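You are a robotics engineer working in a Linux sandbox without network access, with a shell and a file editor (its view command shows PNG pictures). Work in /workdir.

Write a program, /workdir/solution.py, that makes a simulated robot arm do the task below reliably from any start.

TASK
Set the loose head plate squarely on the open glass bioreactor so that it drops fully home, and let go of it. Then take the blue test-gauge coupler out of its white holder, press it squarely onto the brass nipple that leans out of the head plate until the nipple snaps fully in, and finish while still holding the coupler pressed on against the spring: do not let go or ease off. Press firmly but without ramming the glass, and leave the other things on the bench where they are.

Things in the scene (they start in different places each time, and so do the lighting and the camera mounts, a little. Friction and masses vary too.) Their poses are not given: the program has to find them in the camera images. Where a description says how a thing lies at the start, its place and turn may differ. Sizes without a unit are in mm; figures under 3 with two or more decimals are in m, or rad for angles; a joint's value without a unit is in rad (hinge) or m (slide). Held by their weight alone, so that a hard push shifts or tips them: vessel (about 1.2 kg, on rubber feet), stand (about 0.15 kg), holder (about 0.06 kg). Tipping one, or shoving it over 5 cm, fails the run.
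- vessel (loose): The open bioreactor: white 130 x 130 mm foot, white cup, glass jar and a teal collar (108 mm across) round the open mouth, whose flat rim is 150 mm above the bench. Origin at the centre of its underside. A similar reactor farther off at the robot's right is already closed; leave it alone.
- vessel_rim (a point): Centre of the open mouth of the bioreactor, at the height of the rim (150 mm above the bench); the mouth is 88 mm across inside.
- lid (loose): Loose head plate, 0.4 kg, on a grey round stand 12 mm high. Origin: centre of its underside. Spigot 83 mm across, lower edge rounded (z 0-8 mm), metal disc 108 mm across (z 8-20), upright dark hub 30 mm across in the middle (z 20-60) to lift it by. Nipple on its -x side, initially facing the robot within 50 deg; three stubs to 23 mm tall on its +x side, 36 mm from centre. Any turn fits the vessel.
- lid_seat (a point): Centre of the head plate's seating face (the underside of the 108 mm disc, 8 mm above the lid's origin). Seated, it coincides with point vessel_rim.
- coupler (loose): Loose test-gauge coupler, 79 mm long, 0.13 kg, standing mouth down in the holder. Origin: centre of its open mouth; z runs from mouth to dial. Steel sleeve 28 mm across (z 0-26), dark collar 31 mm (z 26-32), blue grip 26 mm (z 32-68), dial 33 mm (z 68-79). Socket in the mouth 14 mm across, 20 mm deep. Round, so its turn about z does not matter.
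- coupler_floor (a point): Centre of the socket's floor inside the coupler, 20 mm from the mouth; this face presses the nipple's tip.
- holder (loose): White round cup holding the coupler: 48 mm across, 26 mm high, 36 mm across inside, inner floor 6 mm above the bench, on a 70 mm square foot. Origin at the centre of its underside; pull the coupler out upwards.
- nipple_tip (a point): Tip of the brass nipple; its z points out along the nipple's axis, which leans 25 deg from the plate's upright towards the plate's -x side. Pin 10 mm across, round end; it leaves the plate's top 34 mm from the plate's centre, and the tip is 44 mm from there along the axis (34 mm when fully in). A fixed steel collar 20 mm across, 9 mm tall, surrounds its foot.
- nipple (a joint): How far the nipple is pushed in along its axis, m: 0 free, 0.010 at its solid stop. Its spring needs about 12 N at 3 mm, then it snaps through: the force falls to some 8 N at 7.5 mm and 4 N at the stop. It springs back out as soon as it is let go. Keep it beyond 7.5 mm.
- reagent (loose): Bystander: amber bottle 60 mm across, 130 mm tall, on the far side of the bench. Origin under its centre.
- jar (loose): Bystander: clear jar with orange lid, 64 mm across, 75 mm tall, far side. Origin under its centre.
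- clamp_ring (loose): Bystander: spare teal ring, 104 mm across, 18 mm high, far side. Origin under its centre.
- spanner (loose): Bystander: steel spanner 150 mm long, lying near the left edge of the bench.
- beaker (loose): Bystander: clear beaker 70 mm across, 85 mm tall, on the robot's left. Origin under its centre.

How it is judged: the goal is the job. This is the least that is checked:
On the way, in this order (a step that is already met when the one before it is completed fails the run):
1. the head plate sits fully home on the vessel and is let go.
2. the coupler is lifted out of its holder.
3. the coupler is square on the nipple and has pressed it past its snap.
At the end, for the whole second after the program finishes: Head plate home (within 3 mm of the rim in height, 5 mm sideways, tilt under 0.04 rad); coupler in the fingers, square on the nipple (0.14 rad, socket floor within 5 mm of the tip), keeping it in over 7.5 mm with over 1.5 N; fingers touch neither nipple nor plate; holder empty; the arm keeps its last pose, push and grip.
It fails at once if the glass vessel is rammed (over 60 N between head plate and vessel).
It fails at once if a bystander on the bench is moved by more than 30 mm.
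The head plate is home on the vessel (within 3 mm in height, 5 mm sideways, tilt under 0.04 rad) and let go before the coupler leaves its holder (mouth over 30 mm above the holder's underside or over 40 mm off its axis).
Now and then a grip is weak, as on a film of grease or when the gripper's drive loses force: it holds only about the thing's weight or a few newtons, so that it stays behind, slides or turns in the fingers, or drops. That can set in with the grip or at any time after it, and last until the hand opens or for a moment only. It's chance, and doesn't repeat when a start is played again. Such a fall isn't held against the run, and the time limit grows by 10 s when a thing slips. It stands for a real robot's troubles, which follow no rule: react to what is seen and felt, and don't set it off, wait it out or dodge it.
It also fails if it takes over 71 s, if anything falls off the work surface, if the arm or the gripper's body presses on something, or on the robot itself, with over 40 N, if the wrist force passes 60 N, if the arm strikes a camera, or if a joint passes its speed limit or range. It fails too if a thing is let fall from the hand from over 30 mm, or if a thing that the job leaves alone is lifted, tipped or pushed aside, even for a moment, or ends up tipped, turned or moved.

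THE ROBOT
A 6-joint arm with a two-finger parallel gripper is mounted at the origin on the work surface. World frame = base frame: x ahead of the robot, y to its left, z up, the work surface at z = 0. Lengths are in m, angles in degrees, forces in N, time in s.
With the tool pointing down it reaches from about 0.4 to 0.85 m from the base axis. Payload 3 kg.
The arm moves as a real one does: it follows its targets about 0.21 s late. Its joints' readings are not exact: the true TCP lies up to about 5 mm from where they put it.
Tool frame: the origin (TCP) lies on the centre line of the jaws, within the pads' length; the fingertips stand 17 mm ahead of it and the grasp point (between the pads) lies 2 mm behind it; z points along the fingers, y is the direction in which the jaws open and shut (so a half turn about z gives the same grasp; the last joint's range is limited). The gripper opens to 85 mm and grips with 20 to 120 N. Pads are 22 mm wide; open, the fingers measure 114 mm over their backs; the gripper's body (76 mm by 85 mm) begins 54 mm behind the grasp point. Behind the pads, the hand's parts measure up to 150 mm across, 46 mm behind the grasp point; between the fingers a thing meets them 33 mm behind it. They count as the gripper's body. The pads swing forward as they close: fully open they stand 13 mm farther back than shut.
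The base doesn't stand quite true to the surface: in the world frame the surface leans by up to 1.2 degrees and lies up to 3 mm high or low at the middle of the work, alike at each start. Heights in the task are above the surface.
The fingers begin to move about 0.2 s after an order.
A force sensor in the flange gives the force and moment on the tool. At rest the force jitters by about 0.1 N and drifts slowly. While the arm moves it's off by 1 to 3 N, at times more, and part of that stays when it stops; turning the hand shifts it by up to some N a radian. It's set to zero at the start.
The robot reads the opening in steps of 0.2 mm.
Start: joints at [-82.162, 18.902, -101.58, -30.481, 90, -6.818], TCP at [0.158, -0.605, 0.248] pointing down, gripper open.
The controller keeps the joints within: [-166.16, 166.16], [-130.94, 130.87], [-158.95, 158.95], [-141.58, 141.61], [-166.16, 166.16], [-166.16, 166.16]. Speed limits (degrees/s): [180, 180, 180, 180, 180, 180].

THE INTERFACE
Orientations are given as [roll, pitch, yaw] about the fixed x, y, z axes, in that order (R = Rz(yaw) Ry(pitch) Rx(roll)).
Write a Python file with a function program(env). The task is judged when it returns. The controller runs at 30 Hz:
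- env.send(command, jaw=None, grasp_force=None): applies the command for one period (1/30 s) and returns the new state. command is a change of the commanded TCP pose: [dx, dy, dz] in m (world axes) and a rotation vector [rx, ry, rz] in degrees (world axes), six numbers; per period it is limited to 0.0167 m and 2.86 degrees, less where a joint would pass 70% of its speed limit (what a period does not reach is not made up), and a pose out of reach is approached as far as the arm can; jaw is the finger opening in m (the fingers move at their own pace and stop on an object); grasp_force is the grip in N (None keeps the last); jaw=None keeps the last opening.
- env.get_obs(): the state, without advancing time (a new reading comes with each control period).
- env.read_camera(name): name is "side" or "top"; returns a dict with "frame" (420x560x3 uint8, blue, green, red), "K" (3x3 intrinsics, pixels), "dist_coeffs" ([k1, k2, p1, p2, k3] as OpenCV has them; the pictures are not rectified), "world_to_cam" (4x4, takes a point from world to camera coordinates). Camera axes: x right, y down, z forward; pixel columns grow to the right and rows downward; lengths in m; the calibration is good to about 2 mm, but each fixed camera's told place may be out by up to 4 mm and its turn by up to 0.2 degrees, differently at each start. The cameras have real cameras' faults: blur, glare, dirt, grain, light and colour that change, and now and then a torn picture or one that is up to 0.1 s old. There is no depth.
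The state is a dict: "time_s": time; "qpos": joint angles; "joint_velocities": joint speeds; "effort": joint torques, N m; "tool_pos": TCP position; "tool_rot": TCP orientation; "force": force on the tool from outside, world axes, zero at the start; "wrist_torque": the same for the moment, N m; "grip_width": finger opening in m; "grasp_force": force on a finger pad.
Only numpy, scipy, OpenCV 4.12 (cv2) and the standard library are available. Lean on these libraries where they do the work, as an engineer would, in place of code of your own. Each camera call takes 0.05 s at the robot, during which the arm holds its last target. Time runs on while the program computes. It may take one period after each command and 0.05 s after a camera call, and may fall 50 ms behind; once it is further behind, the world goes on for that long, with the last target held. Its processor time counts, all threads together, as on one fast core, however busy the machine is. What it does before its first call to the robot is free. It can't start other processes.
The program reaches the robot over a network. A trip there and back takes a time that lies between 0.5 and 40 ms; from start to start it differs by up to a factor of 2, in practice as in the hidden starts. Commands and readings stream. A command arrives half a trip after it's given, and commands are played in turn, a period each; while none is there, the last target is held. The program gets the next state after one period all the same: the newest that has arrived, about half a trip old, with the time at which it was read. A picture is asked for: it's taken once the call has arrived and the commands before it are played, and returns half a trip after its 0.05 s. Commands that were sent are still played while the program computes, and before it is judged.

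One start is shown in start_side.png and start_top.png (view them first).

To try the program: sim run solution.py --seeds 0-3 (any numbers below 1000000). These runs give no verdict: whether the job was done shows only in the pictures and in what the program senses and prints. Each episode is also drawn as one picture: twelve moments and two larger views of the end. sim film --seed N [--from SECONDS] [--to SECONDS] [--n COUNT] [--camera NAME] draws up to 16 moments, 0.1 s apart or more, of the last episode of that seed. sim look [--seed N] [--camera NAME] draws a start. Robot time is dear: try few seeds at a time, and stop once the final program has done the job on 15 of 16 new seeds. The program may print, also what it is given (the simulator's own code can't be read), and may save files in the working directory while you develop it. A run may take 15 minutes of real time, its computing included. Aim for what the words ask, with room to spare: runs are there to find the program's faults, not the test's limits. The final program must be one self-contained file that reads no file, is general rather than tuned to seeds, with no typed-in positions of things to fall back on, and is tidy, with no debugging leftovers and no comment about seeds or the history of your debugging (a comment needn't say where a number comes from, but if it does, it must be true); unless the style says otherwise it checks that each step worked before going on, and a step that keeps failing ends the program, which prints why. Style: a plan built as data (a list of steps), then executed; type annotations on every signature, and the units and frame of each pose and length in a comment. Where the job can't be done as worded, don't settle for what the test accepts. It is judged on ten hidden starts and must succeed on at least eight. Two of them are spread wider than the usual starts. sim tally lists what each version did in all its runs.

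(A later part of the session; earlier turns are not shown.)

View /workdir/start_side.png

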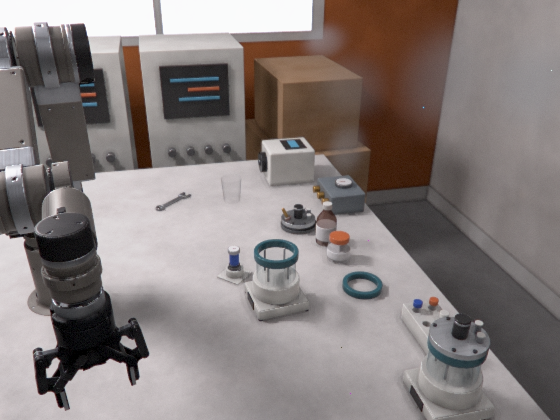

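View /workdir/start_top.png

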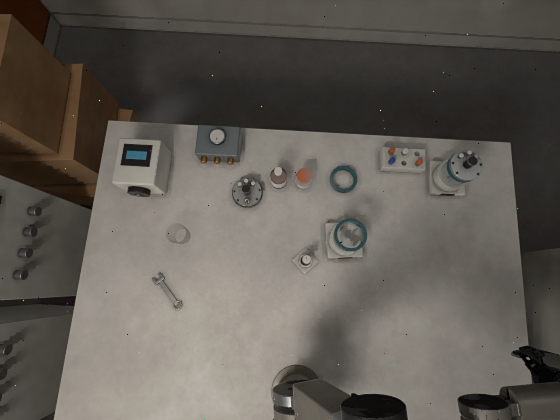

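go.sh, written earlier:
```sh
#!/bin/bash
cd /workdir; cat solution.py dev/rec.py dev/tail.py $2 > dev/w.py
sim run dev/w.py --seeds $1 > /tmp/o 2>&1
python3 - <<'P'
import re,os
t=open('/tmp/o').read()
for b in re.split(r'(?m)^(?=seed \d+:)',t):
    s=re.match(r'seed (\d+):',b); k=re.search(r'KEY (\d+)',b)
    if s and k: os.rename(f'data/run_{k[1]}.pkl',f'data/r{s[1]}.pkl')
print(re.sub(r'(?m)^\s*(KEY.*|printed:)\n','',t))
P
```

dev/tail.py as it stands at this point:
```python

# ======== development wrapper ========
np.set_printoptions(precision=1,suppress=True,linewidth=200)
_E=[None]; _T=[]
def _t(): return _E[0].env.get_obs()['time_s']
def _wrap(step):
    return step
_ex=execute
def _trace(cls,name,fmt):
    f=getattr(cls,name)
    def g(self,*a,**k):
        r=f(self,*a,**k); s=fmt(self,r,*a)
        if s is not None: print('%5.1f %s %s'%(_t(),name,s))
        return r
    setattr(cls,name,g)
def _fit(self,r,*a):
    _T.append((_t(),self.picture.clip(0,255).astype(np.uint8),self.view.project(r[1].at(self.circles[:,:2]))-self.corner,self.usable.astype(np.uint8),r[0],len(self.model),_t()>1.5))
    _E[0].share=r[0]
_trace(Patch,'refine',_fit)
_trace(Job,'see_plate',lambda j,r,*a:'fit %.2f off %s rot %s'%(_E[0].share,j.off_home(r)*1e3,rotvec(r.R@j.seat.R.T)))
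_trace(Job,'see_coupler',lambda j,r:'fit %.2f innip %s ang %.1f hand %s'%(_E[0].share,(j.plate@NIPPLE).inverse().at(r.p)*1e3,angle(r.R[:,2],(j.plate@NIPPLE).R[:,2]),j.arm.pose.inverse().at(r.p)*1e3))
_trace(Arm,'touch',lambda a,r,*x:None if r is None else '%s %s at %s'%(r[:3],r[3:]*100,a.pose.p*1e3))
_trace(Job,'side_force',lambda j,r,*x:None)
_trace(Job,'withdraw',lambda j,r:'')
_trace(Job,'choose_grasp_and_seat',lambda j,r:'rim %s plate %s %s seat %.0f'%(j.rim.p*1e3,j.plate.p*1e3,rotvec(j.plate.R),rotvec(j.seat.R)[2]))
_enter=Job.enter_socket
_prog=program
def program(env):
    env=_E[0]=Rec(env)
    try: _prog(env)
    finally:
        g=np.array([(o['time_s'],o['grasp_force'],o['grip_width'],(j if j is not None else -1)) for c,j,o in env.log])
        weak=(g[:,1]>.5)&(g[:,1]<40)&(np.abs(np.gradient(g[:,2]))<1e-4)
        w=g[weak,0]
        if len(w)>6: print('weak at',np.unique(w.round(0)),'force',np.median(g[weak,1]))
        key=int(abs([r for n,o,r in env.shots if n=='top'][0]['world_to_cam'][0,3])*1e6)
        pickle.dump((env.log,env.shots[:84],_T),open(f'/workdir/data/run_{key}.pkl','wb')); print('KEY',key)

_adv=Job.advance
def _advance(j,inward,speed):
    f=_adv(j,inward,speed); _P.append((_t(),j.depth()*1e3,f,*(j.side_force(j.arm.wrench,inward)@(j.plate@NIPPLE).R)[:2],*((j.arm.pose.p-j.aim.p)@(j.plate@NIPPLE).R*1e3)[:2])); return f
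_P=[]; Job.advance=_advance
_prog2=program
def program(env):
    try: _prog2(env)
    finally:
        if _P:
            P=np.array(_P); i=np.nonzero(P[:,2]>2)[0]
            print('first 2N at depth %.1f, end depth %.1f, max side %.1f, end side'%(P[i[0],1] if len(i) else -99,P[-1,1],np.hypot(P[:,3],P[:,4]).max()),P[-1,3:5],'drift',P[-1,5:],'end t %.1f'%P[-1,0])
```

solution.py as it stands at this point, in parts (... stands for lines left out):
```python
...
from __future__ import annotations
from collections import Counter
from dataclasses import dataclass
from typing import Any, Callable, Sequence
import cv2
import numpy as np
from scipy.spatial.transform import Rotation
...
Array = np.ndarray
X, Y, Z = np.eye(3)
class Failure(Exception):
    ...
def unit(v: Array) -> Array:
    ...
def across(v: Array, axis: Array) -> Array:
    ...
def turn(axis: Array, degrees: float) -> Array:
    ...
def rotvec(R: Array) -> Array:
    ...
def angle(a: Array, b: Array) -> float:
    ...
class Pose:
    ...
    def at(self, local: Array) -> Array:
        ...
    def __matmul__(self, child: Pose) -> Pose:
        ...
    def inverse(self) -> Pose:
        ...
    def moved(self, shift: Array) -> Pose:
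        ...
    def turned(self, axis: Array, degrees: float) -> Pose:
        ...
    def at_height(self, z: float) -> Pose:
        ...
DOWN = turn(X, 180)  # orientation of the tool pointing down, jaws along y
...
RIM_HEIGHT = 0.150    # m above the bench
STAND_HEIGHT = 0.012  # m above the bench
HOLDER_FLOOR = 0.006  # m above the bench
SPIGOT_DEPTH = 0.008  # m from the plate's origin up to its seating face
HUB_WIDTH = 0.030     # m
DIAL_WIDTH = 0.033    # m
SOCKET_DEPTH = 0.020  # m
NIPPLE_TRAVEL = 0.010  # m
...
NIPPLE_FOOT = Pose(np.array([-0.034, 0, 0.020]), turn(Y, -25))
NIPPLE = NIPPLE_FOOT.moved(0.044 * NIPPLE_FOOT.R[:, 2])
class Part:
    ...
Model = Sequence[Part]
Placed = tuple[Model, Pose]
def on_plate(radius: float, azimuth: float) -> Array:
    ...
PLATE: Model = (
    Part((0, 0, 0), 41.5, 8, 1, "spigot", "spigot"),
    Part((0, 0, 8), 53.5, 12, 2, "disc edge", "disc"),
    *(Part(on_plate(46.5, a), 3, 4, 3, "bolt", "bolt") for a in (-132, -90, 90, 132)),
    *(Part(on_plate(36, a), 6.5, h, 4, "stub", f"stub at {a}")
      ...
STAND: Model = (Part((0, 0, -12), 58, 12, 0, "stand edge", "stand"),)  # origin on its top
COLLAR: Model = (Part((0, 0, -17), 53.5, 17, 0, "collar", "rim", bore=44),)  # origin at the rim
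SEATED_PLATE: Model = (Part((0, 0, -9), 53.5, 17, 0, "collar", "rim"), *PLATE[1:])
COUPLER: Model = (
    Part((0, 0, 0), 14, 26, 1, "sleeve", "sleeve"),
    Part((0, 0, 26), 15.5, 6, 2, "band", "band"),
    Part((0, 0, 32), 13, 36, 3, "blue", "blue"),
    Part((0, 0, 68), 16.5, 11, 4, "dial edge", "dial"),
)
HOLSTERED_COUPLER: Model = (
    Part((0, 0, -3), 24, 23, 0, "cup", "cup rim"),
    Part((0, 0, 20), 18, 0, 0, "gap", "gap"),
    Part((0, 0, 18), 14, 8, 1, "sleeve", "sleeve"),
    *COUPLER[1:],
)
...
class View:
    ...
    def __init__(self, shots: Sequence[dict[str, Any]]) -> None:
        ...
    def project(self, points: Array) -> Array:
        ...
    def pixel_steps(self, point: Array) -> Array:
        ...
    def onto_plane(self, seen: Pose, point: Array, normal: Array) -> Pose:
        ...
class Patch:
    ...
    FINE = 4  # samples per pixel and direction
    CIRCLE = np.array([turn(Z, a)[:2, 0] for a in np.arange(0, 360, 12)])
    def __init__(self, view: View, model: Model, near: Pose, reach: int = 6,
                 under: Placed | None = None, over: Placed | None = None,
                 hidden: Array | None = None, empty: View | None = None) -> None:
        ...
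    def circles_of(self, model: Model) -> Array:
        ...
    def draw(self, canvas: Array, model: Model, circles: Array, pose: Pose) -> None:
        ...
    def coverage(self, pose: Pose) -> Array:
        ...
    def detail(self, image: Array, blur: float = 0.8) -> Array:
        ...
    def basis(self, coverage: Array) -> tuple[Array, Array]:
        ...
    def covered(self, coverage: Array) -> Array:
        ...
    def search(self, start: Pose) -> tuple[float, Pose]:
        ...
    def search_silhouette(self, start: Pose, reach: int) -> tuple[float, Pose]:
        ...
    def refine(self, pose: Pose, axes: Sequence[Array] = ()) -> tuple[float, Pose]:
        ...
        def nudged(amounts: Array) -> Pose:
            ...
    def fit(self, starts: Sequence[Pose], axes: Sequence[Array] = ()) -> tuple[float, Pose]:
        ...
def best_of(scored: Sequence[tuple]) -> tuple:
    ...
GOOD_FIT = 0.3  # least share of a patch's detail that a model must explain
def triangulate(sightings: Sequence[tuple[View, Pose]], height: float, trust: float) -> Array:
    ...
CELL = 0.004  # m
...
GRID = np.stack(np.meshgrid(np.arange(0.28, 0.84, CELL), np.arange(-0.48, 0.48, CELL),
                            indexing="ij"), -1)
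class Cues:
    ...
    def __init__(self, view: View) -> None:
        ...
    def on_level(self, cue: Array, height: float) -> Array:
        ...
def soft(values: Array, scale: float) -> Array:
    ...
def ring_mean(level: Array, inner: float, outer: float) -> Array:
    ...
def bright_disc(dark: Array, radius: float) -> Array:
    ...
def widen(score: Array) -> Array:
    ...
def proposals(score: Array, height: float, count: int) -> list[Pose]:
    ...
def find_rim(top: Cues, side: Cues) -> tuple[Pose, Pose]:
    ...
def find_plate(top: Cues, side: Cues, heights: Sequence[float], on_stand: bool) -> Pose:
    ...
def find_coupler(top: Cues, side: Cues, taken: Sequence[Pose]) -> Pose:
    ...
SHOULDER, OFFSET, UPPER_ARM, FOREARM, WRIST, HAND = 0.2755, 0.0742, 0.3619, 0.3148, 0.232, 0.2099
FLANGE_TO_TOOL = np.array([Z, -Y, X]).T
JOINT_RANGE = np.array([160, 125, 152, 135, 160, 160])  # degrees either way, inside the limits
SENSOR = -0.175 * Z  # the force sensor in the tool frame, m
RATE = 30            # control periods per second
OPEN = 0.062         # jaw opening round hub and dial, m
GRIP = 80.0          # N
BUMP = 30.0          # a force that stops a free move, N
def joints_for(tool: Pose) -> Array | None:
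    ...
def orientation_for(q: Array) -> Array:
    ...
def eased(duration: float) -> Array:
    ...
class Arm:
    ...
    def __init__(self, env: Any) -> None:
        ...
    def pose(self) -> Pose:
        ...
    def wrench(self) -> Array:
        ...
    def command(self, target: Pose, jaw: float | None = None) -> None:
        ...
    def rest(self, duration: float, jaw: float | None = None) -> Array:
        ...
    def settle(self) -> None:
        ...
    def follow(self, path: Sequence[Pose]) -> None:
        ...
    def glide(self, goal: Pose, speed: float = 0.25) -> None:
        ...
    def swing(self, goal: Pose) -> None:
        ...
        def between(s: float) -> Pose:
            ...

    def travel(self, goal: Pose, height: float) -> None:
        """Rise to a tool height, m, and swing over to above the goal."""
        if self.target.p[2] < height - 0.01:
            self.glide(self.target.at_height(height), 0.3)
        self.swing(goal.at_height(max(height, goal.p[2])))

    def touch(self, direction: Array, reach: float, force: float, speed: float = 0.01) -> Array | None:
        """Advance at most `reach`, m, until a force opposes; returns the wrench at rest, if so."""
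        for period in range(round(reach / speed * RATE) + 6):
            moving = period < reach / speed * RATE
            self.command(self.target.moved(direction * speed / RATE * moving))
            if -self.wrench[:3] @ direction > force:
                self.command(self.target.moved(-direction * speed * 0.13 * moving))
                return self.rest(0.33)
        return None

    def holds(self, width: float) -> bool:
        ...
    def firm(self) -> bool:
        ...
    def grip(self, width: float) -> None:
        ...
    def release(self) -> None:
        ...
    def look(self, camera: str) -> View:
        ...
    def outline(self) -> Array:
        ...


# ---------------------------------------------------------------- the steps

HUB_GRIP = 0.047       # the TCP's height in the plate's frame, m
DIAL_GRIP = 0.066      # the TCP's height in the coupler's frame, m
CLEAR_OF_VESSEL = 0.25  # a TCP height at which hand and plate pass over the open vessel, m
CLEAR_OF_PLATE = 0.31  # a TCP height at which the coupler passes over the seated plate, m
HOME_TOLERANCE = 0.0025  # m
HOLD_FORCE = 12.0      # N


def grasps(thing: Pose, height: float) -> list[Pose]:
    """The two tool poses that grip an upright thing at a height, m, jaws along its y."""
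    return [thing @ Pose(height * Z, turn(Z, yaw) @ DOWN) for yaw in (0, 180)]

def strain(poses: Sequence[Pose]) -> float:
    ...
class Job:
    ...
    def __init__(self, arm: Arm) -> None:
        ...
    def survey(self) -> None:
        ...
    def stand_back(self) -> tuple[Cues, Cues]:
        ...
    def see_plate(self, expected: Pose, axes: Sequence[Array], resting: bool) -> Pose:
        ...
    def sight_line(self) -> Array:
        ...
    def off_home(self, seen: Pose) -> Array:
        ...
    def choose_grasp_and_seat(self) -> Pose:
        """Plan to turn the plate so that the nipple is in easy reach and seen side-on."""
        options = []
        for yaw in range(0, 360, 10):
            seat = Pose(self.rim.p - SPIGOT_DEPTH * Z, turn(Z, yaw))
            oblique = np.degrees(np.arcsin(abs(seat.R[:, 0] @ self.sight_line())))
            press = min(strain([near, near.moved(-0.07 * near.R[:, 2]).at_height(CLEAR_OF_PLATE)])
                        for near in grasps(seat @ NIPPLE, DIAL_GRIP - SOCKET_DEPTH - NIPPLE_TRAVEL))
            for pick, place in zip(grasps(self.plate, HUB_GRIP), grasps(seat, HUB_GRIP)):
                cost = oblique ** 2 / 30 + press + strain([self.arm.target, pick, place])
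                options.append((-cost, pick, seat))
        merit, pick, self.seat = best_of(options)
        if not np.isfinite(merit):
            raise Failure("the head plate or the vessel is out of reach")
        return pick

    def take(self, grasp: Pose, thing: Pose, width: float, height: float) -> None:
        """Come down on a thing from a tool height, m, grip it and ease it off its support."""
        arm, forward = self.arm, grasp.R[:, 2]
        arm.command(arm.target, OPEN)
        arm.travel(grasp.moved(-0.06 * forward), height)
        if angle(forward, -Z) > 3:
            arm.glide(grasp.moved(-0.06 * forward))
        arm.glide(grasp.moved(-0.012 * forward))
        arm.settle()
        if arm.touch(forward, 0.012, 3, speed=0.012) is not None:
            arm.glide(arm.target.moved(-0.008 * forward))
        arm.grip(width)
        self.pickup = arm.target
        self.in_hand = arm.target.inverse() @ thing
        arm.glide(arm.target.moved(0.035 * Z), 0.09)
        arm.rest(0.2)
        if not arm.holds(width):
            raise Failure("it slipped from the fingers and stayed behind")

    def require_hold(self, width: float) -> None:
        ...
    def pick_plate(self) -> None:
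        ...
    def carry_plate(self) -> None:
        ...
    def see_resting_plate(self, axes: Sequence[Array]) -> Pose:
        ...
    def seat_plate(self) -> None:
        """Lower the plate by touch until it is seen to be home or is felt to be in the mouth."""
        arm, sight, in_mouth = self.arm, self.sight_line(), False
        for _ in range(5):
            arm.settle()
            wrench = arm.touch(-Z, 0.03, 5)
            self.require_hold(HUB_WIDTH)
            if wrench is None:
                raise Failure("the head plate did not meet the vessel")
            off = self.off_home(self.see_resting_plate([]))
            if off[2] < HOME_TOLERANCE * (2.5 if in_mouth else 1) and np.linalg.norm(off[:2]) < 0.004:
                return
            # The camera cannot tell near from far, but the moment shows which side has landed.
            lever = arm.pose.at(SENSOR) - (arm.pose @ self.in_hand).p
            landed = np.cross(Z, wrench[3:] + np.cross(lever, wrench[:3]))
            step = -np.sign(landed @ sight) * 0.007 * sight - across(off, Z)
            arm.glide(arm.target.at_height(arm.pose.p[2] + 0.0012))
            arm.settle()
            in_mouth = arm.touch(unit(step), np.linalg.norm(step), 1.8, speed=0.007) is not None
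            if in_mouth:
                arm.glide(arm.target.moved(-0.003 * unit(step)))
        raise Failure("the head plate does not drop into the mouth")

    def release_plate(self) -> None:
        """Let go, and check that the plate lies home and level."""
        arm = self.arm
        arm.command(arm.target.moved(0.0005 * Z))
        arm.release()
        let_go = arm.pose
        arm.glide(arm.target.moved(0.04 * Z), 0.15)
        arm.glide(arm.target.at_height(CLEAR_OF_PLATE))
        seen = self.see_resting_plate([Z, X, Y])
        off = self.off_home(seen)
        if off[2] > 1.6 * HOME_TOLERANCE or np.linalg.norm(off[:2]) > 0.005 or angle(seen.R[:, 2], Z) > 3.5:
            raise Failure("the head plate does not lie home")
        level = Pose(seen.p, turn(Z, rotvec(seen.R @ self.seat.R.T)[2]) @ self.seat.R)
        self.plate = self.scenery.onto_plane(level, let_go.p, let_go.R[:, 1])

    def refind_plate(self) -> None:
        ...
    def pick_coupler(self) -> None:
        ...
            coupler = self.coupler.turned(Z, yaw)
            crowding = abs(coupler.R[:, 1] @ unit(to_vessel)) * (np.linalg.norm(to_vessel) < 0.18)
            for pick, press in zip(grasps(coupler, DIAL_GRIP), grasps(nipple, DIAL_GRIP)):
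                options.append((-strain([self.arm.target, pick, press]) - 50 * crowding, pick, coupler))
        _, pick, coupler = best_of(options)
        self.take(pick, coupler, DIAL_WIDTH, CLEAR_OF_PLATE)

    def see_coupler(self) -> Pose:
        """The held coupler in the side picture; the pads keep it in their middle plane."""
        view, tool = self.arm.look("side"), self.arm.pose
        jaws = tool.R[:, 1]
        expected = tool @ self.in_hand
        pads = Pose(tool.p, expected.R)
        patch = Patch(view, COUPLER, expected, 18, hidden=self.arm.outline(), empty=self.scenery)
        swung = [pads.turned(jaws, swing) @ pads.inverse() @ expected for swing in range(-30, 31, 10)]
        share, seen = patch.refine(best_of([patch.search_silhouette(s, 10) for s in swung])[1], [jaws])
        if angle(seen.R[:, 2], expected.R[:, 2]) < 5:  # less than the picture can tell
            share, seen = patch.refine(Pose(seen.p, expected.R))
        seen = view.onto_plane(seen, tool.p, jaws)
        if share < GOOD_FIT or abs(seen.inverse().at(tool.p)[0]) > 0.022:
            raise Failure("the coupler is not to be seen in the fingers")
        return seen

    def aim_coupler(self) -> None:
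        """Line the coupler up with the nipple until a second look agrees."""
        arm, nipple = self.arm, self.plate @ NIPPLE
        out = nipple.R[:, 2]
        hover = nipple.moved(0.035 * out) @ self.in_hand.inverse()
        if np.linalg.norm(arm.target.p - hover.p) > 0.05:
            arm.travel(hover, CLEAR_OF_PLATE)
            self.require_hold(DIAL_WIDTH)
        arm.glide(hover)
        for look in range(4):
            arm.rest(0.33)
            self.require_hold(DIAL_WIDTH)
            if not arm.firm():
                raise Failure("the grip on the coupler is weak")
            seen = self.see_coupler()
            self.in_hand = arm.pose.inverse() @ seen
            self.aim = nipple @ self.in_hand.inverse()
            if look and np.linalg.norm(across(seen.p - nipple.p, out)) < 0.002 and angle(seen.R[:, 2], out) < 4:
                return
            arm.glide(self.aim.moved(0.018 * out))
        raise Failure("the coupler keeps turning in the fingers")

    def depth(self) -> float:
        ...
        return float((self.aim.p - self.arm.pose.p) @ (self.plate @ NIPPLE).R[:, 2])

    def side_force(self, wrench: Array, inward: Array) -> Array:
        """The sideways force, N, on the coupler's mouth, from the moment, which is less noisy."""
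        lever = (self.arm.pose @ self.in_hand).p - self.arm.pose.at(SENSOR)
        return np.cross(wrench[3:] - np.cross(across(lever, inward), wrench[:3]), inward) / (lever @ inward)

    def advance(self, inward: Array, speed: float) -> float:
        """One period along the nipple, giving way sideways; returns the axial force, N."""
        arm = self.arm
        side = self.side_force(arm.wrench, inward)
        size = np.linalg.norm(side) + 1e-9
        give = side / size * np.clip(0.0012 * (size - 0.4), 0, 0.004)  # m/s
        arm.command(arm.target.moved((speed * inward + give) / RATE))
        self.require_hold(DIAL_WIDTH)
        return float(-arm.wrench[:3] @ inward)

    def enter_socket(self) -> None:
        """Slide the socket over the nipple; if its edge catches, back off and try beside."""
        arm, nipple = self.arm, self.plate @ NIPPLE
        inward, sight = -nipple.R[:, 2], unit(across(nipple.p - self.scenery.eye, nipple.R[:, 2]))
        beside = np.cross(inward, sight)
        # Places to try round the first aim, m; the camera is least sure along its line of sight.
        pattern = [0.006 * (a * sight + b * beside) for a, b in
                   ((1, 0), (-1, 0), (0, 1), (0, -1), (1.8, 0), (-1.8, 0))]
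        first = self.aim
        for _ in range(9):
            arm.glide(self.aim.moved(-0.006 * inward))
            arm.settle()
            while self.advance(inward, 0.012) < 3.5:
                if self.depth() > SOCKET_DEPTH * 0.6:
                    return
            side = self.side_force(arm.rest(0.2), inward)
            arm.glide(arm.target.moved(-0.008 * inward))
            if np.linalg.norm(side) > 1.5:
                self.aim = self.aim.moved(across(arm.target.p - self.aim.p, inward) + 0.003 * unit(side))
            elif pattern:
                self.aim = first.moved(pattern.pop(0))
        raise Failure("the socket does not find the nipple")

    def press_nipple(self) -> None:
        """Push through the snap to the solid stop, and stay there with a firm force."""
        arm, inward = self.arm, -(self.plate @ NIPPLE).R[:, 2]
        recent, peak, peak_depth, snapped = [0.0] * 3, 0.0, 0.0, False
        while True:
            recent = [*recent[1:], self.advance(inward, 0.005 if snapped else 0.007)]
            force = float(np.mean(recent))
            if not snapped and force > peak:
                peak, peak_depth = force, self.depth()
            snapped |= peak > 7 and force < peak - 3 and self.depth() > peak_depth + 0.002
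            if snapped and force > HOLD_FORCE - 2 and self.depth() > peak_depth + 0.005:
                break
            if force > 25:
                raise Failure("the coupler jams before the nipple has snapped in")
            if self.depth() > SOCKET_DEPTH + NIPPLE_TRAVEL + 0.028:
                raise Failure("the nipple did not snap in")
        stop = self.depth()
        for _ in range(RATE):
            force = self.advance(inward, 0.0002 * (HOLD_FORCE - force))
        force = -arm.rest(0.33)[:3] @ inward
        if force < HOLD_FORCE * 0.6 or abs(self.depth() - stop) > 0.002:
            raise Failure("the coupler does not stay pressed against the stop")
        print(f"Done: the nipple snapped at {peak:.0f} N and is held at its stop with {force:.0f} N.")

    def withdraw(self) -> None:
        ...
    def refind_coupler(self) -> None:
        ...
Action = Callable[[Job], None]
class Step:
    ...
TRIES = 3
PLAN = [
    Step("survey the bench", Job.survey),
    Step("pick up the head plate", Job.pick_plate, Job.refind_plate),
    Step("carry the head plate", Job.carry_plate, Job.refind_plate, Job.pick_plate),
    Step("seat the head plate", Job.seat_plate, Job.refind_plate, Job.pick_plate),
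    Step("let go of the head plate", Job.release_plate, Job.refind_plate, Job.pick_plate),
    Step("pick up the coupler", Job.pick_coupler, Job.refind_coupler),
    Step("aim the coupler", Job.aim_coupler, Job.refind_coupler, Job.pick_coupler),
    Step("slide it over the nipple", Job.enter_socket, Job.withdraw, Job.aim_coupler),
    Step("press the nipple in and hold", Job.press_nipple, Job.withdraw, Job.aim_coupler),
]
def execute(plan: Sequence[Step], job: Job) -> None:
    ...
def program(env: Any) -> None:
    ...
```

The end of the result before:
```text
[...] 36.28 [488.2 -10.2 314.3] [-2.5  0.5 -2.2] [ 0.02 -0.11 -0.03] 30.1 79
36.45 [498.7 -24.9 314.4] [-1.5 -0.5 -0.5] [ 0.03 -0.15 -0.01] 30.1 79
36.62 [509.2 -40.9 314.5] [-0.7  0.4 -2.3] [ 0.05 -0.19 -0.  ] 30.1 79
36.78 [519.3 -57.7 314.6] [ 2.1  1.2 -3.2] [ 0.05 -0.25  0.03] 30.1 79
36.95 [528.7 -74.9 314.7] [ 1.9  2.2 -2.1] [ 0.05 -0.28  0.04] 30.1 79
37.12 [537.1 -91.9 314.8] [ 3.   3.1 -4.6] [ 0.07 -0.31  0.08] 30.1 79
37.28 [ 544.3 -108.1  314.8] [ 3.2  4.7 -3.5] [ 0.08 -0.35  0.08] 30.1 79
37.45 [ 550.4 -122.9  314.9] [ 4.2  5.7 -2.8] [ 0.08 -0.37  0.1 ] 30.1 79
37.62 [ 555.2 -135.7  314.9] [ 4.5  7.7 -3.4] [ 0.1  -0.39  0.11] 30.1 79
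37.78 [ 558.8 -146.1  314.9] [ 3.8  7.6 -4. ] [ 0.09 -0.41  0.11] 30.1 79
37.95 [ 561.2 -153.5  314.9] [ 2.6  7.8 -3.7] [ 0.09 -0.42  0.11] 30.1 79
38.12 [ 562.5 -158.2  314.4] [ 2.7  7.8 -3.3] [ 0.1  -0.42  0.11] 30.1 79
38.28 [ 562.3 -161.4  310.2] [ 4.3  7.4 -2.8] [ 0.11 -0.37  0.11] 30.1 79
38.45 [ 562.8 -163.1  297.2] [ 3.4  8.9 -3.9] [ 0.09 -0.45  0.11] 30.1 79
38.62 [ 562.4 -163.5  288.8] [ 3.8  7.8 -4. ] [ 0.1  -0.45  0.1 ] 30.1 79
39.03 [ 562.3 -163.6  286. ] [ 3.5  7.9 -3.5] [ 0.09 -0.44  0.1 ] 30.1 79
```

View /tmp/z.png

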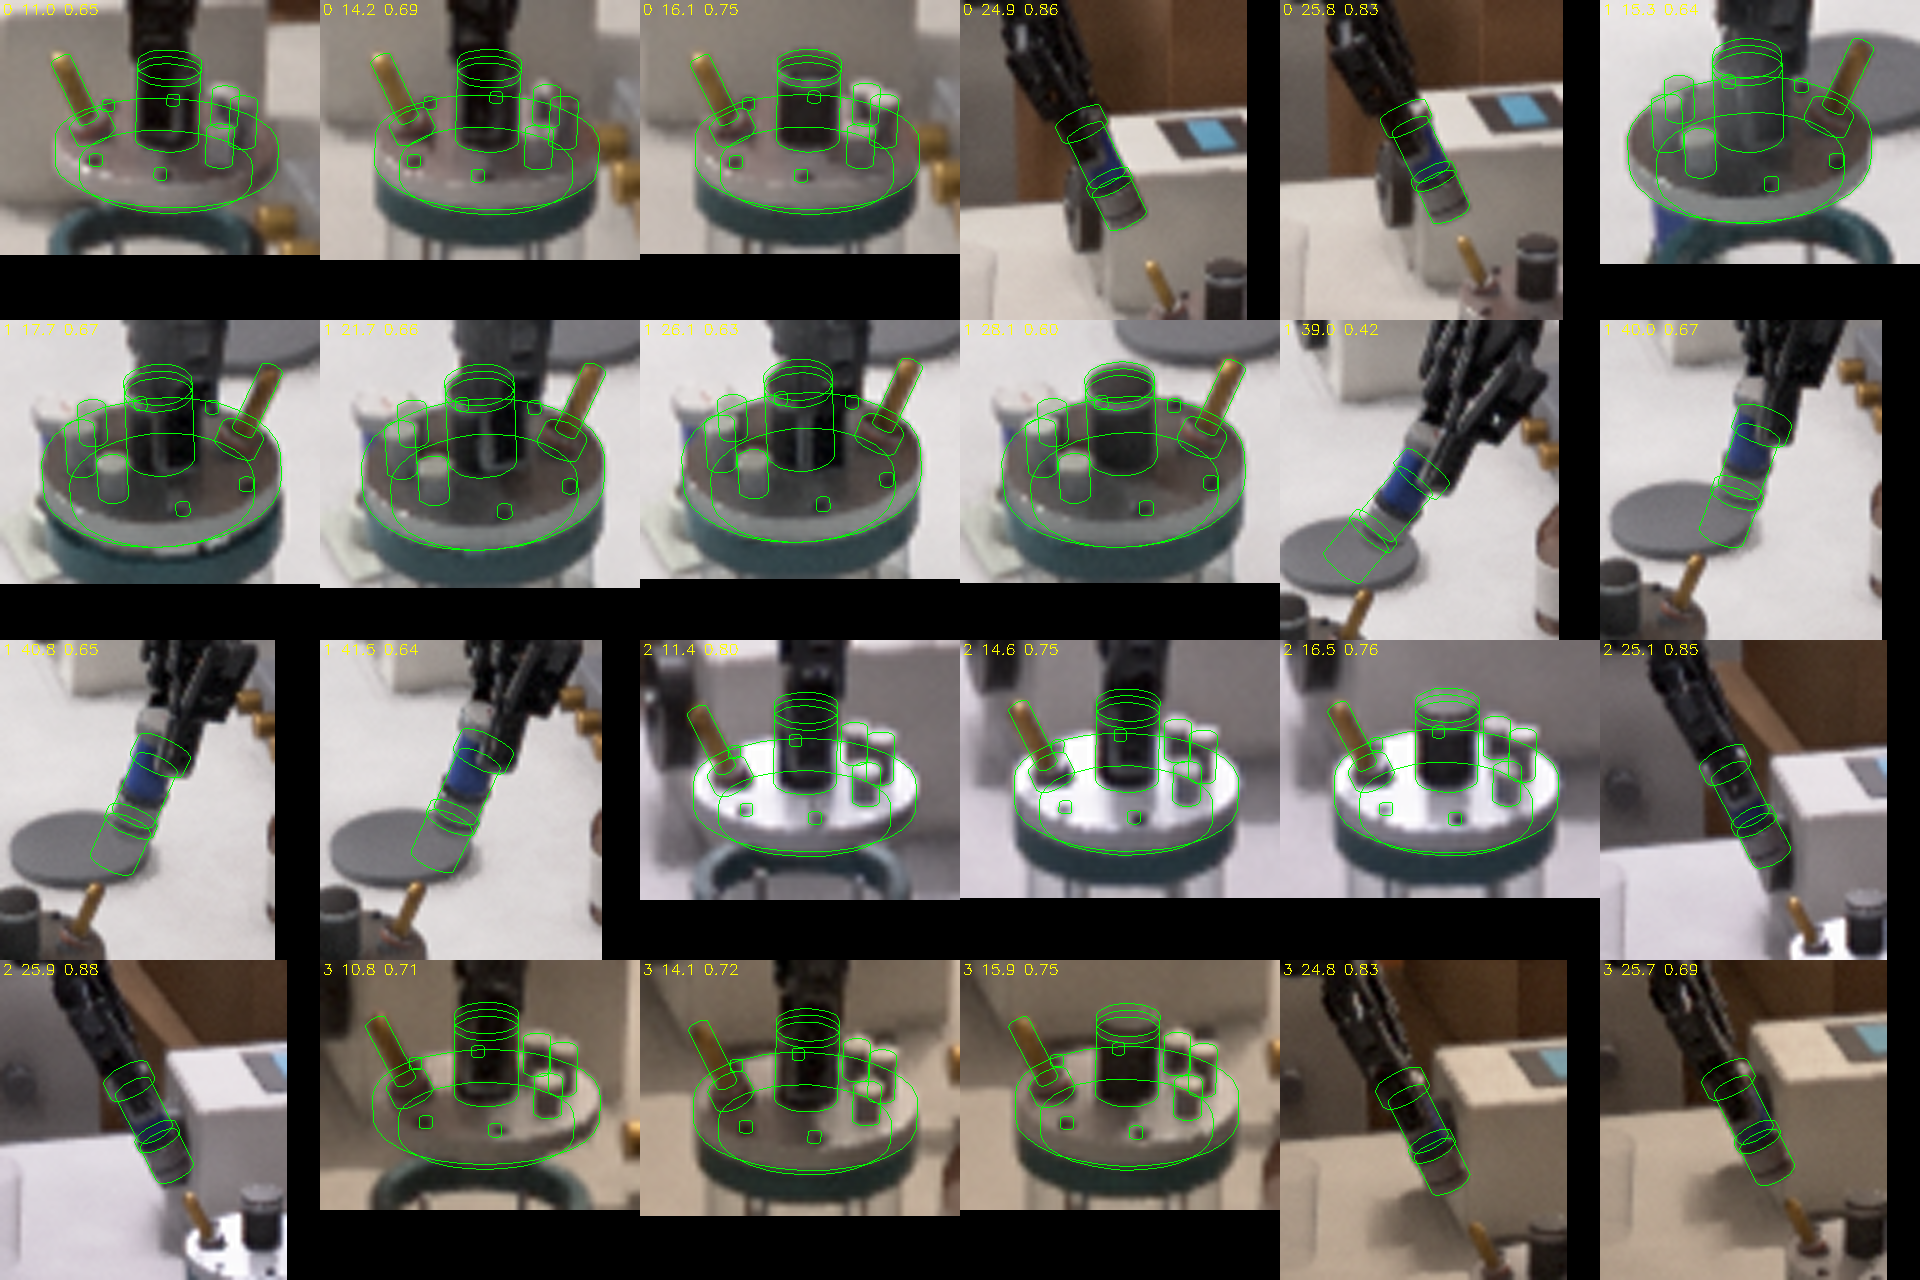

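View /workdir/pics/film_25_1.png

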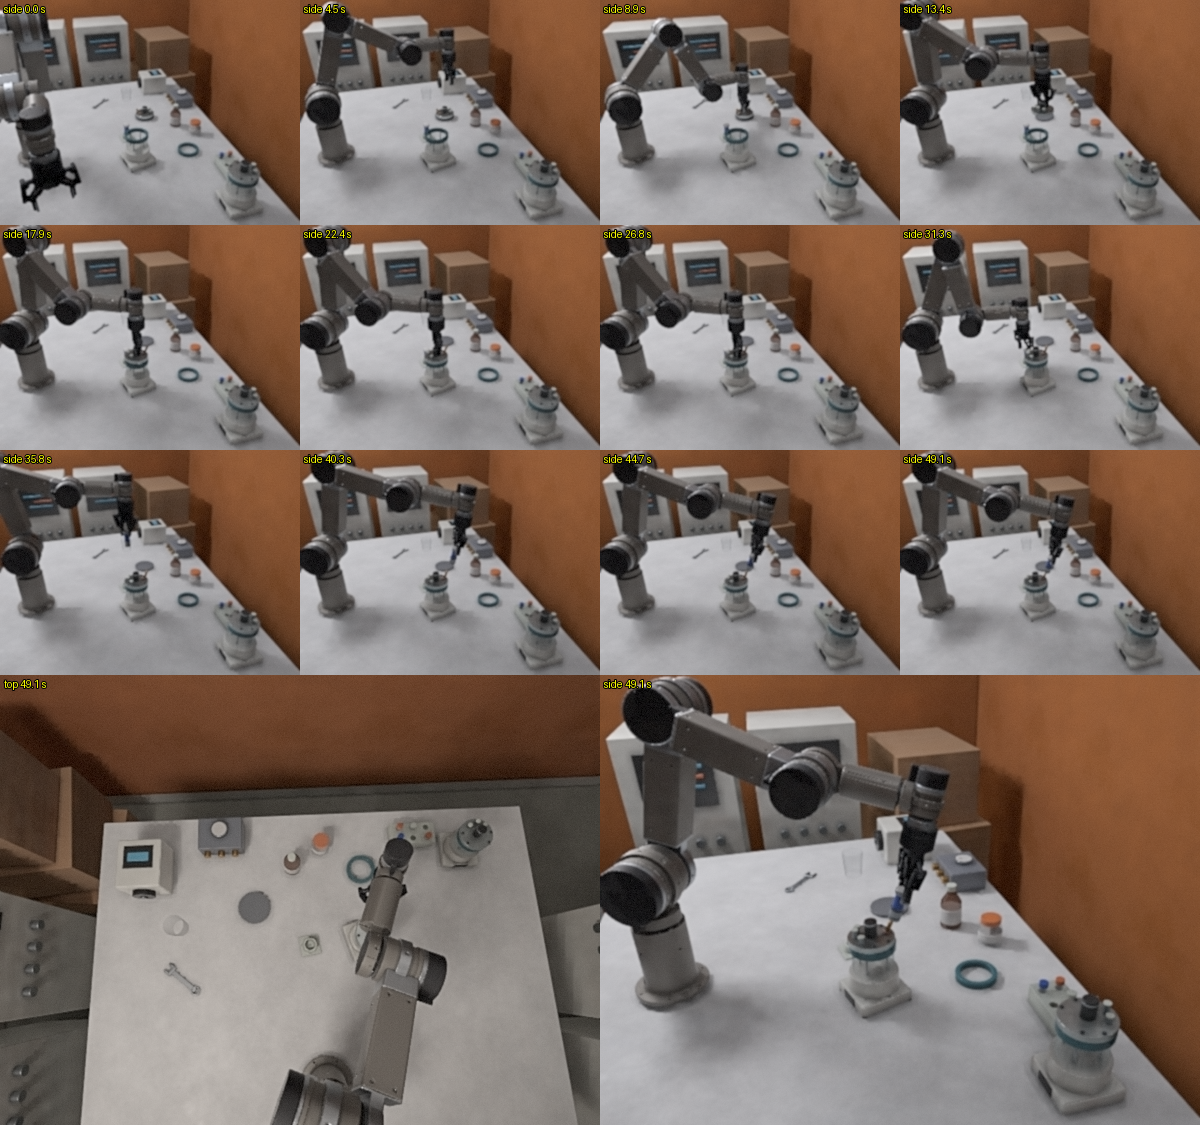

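```bash
cd /workdir; python3 - <<'E'
import pickle,numpy as np
np.set_printoptions(precision=1,suppress=True,linewidth=200)
for s in (1,2):
  log=pickle.load(open(f'data/r{s}.pkl','rb'))[0]
  c=np.cumsum([l[0][:3] for l in log],0)+log[0][2]['tool_pos']; C=np.array([l[0] for l in log])
  print(np.linalg.norm(C[:,:3],axis=1).max()*1e3,np.linalg.norm(C[:,3:],axis=1).max())
  last=0
  for k,(_,j,o) in enumerate(log):
    if k>10 and np.abs(C[k-10:k+1]).max()==0 and o['time_s']>last+1: last=o['time_s']; print('%.1f'%last,(o['tool_pos']-c[k])*1e3,o['force'])
E
```

```text
13.979699705744162 2.5954005738838006
6.4 [ 0.4 -0.1  1.7] [1.5 9.  0.3]
8.0 [-0.3 -0.3  0.5] [1.9 8.4 0.6]
16.5 [-0.4 -0.9  0.9] [-9.3  2.4 -3.2]
18.3 [-1.1 -0.1 -2. ] [-8.  -1.9 -3.6]
19.9 [-0.1  0.1  0.4] [-9.2 -1.9 -3.4]
22.2 [ 0.5 -0.3 -1.7] [-7.9 -4.2  7.7]
24.2 [ 0.8  1.2 -1.9] [-8.2  3.5  6.9]
26.5 [1.5 0.8 1.8] [-9.4  2.9  0.1]
30.7 [ 0.5 -0.9  2.3] [-6.9  0.8  0.4]
32.2 [-0.1 -0.2  0.7] [-7.5  0.2  0.6]
42.2 [ 0.7  1.3 -0.7] [ 3.1  7.2 -2.1]
13.947000903696898 2.1392956230282945
4.8 [ 0.3 -0.6  1.8] [0.8 1.6 0.3]
6.3 [0.1 0.3 0.7] [0.7 1.1 0.3]
12.3 [-0.1 -0.2  1. ] [-0.   2.4 -3.9]
15.0 [ 0.6 -0.3  1.2] [-0.   2.5  0.3]
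19.2 [ 0.5 -0.   2.6] [-0.2  2.1  0.1]
20.7 [-0.1 -0.2  0.7] [0.5 1.6 0.1]
26.6 [ 0.5 -0.1  2. ] [-1.1  1.4 -0.9]
```

```bash
cd /workdir; cat > dev/ed.py <<'E'
s=open('/workdir/solution.py').read()
def rep(a,b):
    global s
    assert s.count(a)>=1,a
    s=s.replace(a,b)
def between(a,b,new):
    global s
    i=s.index(a); j=s.index(b,i); s=s[:i]+new+s[j:]
def save(): open('/workdir/solution.py','w').write(s)
E
cat > /tmp/p.py <<'E'
exec(open('/workdir/dev/ed.py').read())
between("    def touch(self","    def firm(",'''    def step(self, velocity: Array, side_force: Array, dead_band: float) -> None:
        """One period at a velocity, m/s, slowing down for a sideways force, N, and giving way."""
        excess = max(np.linalg.norm(side_force) - dead_band, 0)
        give = unit(side_force) * min(0.0015 * excess, 0.005) if excess else 0
        self.command(self.target.moved((velocity * max(1 - excess / 3, 0.3) + give) / RATE))

    def touch(self, direction: Array, reach: float, force: float, speed: float = 0.01) -> Array | None:
        """Advance at most `reach`, m, until a force opposes; returns the wrench at rest, if so."""
        start = self.target.p
        while -self.wrench[:3] @ direction < force:
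            if (self.target.p - start) @ direction >= reach:
                wrench = self.rest(0.2)
                return wrench if -wrench[:3] @ direction > force else None
            self.step(speed * direction, across(self.wrench[:3], direction), 1.2)
        self.command(self.target.moved(-direction * speed * 0.1))
        return self.rest(0.33)

    def unload(self, direction: Array) -> None:
        """Back away in a direction until the contact no longer pushes that way."""
        for _ in range(RATE):
            if self.wrench[:3] @ direction < 1:
                return
            self.command(self.target.moved(0.007 * direction / RATE))

    def holds(self, width: float) -> bool:
        """Whether a thing of about this width, m, is between the pads."""
        return 0.5 * width < self.state["grip_width"] < width + 0.008

''')
rep('''        for _ in range(5):
            arm.settle()
            wrench = arm.touch(-Z, 0.03, 5)''','''        arm.settle()
        for _ in range(5):
            wrench = arm.touch(-Z, 0.03, 6)''')
rep("if off[2] < HOME_TOLERANCE * (2.5 if in_mouth else 1) and","if off[2] < HOME_TOLERANCE * (2 if in_mouth else 1) and")
rep("HOME_TOLERANCE = 0.0025  # m","HOME_TOLERANCE = 0.0032  # how high a seated plate may look, m")
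rep("1.6 * HOME_TOLERANCE","1.4 * HOME_TOLERANCE")
rep('''            arm.glide(arm.target.at_height(arm.pose.p[2] + 0.0012))
            arm.settle()
            in_mouth = arm.touch(unit(step), np.linalg.norm(step), 1.8, speed=0.007) is not None
''','''            arm.unload(Z)
            arm.rest(0.2)
            in_mouth = arm.touch(unit(step), np.linalg.norm(step), 2.5, speed=0.007) is not None
''')
rep("CLEAR_OF_PLATE = 0.31  #","BACKDROP = 0.06        # how far above its hover the coupler waits while the background is taken, m\nCLEAR_OF_PLATE = 0.31  #")
rep("near.moved(-0.07 * near.R[:, 2]).at_height(CLEAR_OF_PLATE)","near.moved(BACKDROP * Z - 0.065 * near.R[:, 2])")
rep("def see_coupler(self) -> Pose:","def see_coupler(self, empty: View) -> Pose:")
rep("hidden=self.arm.outline(), empty=self.scenery)\n        swung","hidden=self.arm.outline(), empty=empty)\n        swung")
rep('''        if np.linalg.norm(arm.target.p - hover.p) > 0.05:
            arm.travel(hover, CLEAR_OF_PLATE)
            self.require_hold(DIAL_WIDTH)
        arm.glide(hover)
''','''        arm.travel(hover.moved(BACKDROP * Z), CLEAR_OF_PLATE)
        arm.rest(0.2)
        self.require_hold(DIAL_WIDTH)
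        empty = arm.look("side")
        arm.glide(hover)
''')
rep("seen = self.see_coupler()","seen = self.see_coupler(empty)")
between("    def advance(self","    def press_nipple(",'''    def advance(self, inward: Array, speed: float) -> float:
        """One period along the nipple, m/s, giving way sideways; returns the axial force, N."""
        self.arm.step(speed * inward, self.side_force(self.arm.wrench, inward), 0.4)
        self.require_hold(DIAL_WIDTH)
        return float(-self.arm.wrench[:3] @ inward)

    def feels_pin(self, inward: Array, sideways: Array) -> bool:
        """Whether the socket's wall meets the pin on a short move sideways."""
        arm = self.arm
        start, resting = arm.target, self.side_force(arm.rest(0.2), inward)
        if resting @ sideways < 0:
            sideways = -sideways
        felt = False
        while not felt and np.linalg.norm(arm.target.p - start.p) < 0.008:
            arm.command(arm.target.moved(0.007 * sideways / RATE))
            felt = self.side_force(arm.wrench, inward) @ sideways < -0.6
        arm.glide(start.moved((arm.target.p - start.p) * 0.2 * felt))
        return felt

    def enter_socket(self) -> None:
        """Slide the socket over the nipple; if its edge lands on the tip, try beside."""
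        arm, nipple = self.arm, self.plate @ NIPPLE
        inward, sight = -nipple.R[:, 2], unit(across(nipple.p - self.scenery.eye, nipple.R[:, 2]))
        beside = np.cross(inward, sight)
        # Places to try round the first aim, m; the camera is least sure along its line of sight.
        pattern = [0.006 * (a * sight + b * beside) for a, b in ((1, 0), (-1, 0), (0, 1), (0, -1))]
        first = self.aim
        arm.glide(self.aim.moved(-0.006 * inward))
        for _ in range(7):
            arm.settle()
            while self.advance(inward, 0.015) < 3.5:
                if self.depth() > SOCKET_DEPTH + MAX_SLIP:
                    raise Failure("the coupler did not meet the nipple")
            landed, side = self.depth(), self.side_force(arm.wrench, inward)
            arm.glide(arm.target.moved(-0.01 * inward))
            if self.feels_pin(inward, sight):
                self.aim = self.aim.moved((landed - SOCKET_DEPTH) * inward)
                return
            if np.linalg.norm(side) > 1.2:
                self.aim = self.aim.moved(across(arm.target.p - self.aim.p, inward) + 0.003 * unit(side))
            elif pattern:
                self.aim = first.moved(pattern.pop(0))
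            arm.glide(arm.target.moved(across(self.aim.p - arm.target.p, inward)))
        raise Failure("the socket does not find the nipple")

''')
rep("SOCKET_DEPTH + NIPPLE_TRAVEL + 0.028","SOCKET_DEPTH + NIPPLE_TRAVEL + MAX_SLIP")
rep("HOLD_FORCE = 12.0 ","MAX_SLIP = 0.028       # how far the coupler can slide back in the fingers, m\nHOLD_FORCE = 12.0 ")
rep("0.0002 * (HOLD_FORCE - force)","0.0004 * (HOLD_FORCE - force)")
rep("0.005 if snapped else 0.007","0.005 if snapped else 0.008")
save()
E
python3 /tmp/p.py; sed -i "s/_trace(Job,'see_coupler',lambda j,r:/_trace(Job,'see_coupler',lambda j,r,*a:/; s/^_trace(Job,'withdraw'.*/&\n_trace(Job,'feels_pin',lambda j,r,*a:'%s depth %.1f'%(r,j.depth()*1e3))/" dev/tail.py; dev/go.sh 1,4,5,11
```

```text
seed 1: ran (46.76 s, 0.78 s of it while the program computed)
  peaks (forces smoothed over 0.04 s; joint_speed as a share of its limit): {'wrist_N': 22.39, 'joint_speed': 0.46}
      0.9 choose_grasp_and_seat rim [ 463.8 -168.9  141.9] plate [592.3 227.8   6.6] [ 0.   0.  13.3] seat 180
     16.8 see_plate fit 0.61 off [-8.2  1.5 54.7] rot [0.2 0.9 0.1]
     20.3 touch [-2.6  1.6 13. ] [37.5 -8.4  6.9] at [ 473.  -174.9  181.2]
     20.5 see_plate fit 0.64 off [ 1.9 -0.3  2.7] rot [0. 0. 0.]
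     22.5 see_plate fit 0.66 off [ 1.4 -0.2  0.9] rot [-0.   0.3 -0. ]
     34.0 see_coupler fit 0.69 innip [-0.8  0.3 20.7] ang 0.1 hand [ 1.7  0.  82.2]
     34.8 see_coupler fit 0.68 innip [-0.1  0.3 23. ] ang 0.2 hand [ 1.1  0.  75.3]
     39.2 feels_pin True depth 12.4
    Done: the nipple snapped at 11 N and is held at its stop with 12 N.
    first 2N at depth 18.5, end depth 32.7, max side 2.7, end side [ 0.3 -0.1] drift [7.7 3. ] end t 45.1
seed 4: ran (42.34 s, 0.56 s of it while the program computed)
  peaks (forces smoothed over 0.04 s; joint_speed as a share of its limit): {'wrist_N': 15.44, 'joint_speed': 0.43}
      0.6 choose_grasp_and_seat rim [ 523.8 -280.7  142.8] plate [605.1 208.7   9.3] [  0.    0.  -20.8] seat -20
     13.0 see_plate fit 0.72 off [ 1.9 -0.5 49.2] rot [-0.   0.2  2.2]
     15.1 touch [-0.6 -4.8  0.6] [-103.5   12.3   -2.6] at [ 521.8 -280.6  192.1]
     15.4 see_plate fit 0.76 off [-0.3  0.1  8.9] rot [0. 0. 0.]
     18.7 touch [-2.9  0.2 14.1] [65.6 16.1  9.8] at [ 522.3 -283.5  186.3]
     19.0 see_plate fit 0.72 off [ 0.7 -0.2  1.9] rot [0. 0. 0.]
     20.9 see_plate fit 0.68 off [ 0.6 -0.2  1.7] rot [ 0.2 -0.2  1.9]
     31.4 see_coupler fit 0.64 innip [-2.6 -0.3 34.3] ang 0.1 hand [-3.5  0.  67.9]
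     32.3 see_coupler fit 0.65 innip [-0.6 -0.4 18.7] ang 0.2 hand [-2.6  0.  67.5]
     36.1 feels_pin True depth 12.8
    Done: the nipple snapped at 11 N and is held at its stop with 16 N.
    weak at [28. 29.] force 17.700212001800537
    first 2N at depth 19.1, end depth 31.2, max side 2.0, end side [-0.5  0.3] drift [2.5 1.8] end t 40.7
seed 5: ran (41.74 s, 0.73 s of it while the program computed)
  peaks (forces smoothed over 0.04 s; joint_speed as a share of its limit): {'wrist_N': 13.02, 'joint_speed': 0.47}
      0.9 choose_grasp_and_seat rim [ 405.5 -148.   146.5] plate [531.1 229.4  12.8] [  0.    0.  -12.1] seat 180
     14.8 see_plate fit 0.69 off [-8.4  1.1 46.4] rot [-0.1 -0.3 -2.6]
     17.7 touch [-2.2  0.6 12.4] [39.  -0.1  6.7] at [ 414.6 -149.8  187.5]
     17.9 see_plate fit 0.72 off [ 0.3 -0.   2.8] rot [0. 0. 0.]
     19.8 see_plate fit 0.71 off [ 0.3 -0.3  3.3] rot [ 1.8 -1.1 -1.2]
     31.3 see_coupler fit 0.58 innip [ 8.5  0.2 26.9] ang 0.1 hand [-7.7  0.  75.9]
     32.1 see_coupler fit 0.58 innip [ 0.7  1.5 26. ] ang 0.0 hand [-7.4  0.  68.6]
     36.2 feels_pin True depth 13.1
    Done: the nipple snapped at 12 N and is held at its stop with 14 N.
    first 2N at depth 19.7, end depth 31.5, max side 1.1, end side [ 0.3 -0.5] drift [0.1 0.1] end t 40.1
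seed 11: ran (41.6 s, 0.76 s of it while the program computed)
  peaks (forces smoothed over 0.04 s; joint_speed as a share of its limit): {'wrist_N': 12.93, 'joint_speed': 0.4}
      0.9 choose_grasp_and_seat rim [ 415.5 -279.9  146.6] plate [629.8 287.2  13.5] [ 0.   0.  -6.8] seat 170
     15.4 see_plate fit 0.63 off [-11.4   1.6  48.7] rot [0.2 1.5 1.1]
     18.3 touch [-2.3  1.  12.5] [42.7  9.2  8. ] at [ 427.5 -282.1  185.6]
     18.6 see_plate fit 0.60 off [ 1.5 -0.2  3.1] rot [0. 0. 0.]
     20.5 see_plate fit 0.57 off [ 1.4 -0.2  2.4] rot [ 0.2 -1.1  0.1]
     30.6 see_coupler fit 0.68 innip [-5.   0.1 35.2] ang 0.0 hand [-5.9  0.  67.6]
     31.4 see_coupler fit 0.68 innip [ 0.6  0.3 19.1] ang 0.2 hand [-5.2 -0.  66.7]
     35.5 feels_pin True depth 13.1
    Done: the nipple snapped at 11 N and is held at its stop with 12 N.
    first 2N at depth 19.3, end depth 31.7, max side 1.6, end side [0.6 0.2] drift [ 2.3 -0.4] end t 40.0
seed 1 drawn, picture: /workdir/pics/film_29_1.png
seed 4 drawn, picture: /workdir/pics/film_29_4.png
seed 5 drawn, picture: /workdir/pics/film_29_5.png
seed 11 drawn, picture: /workdir/pics/film_29_11.png
4 run
```

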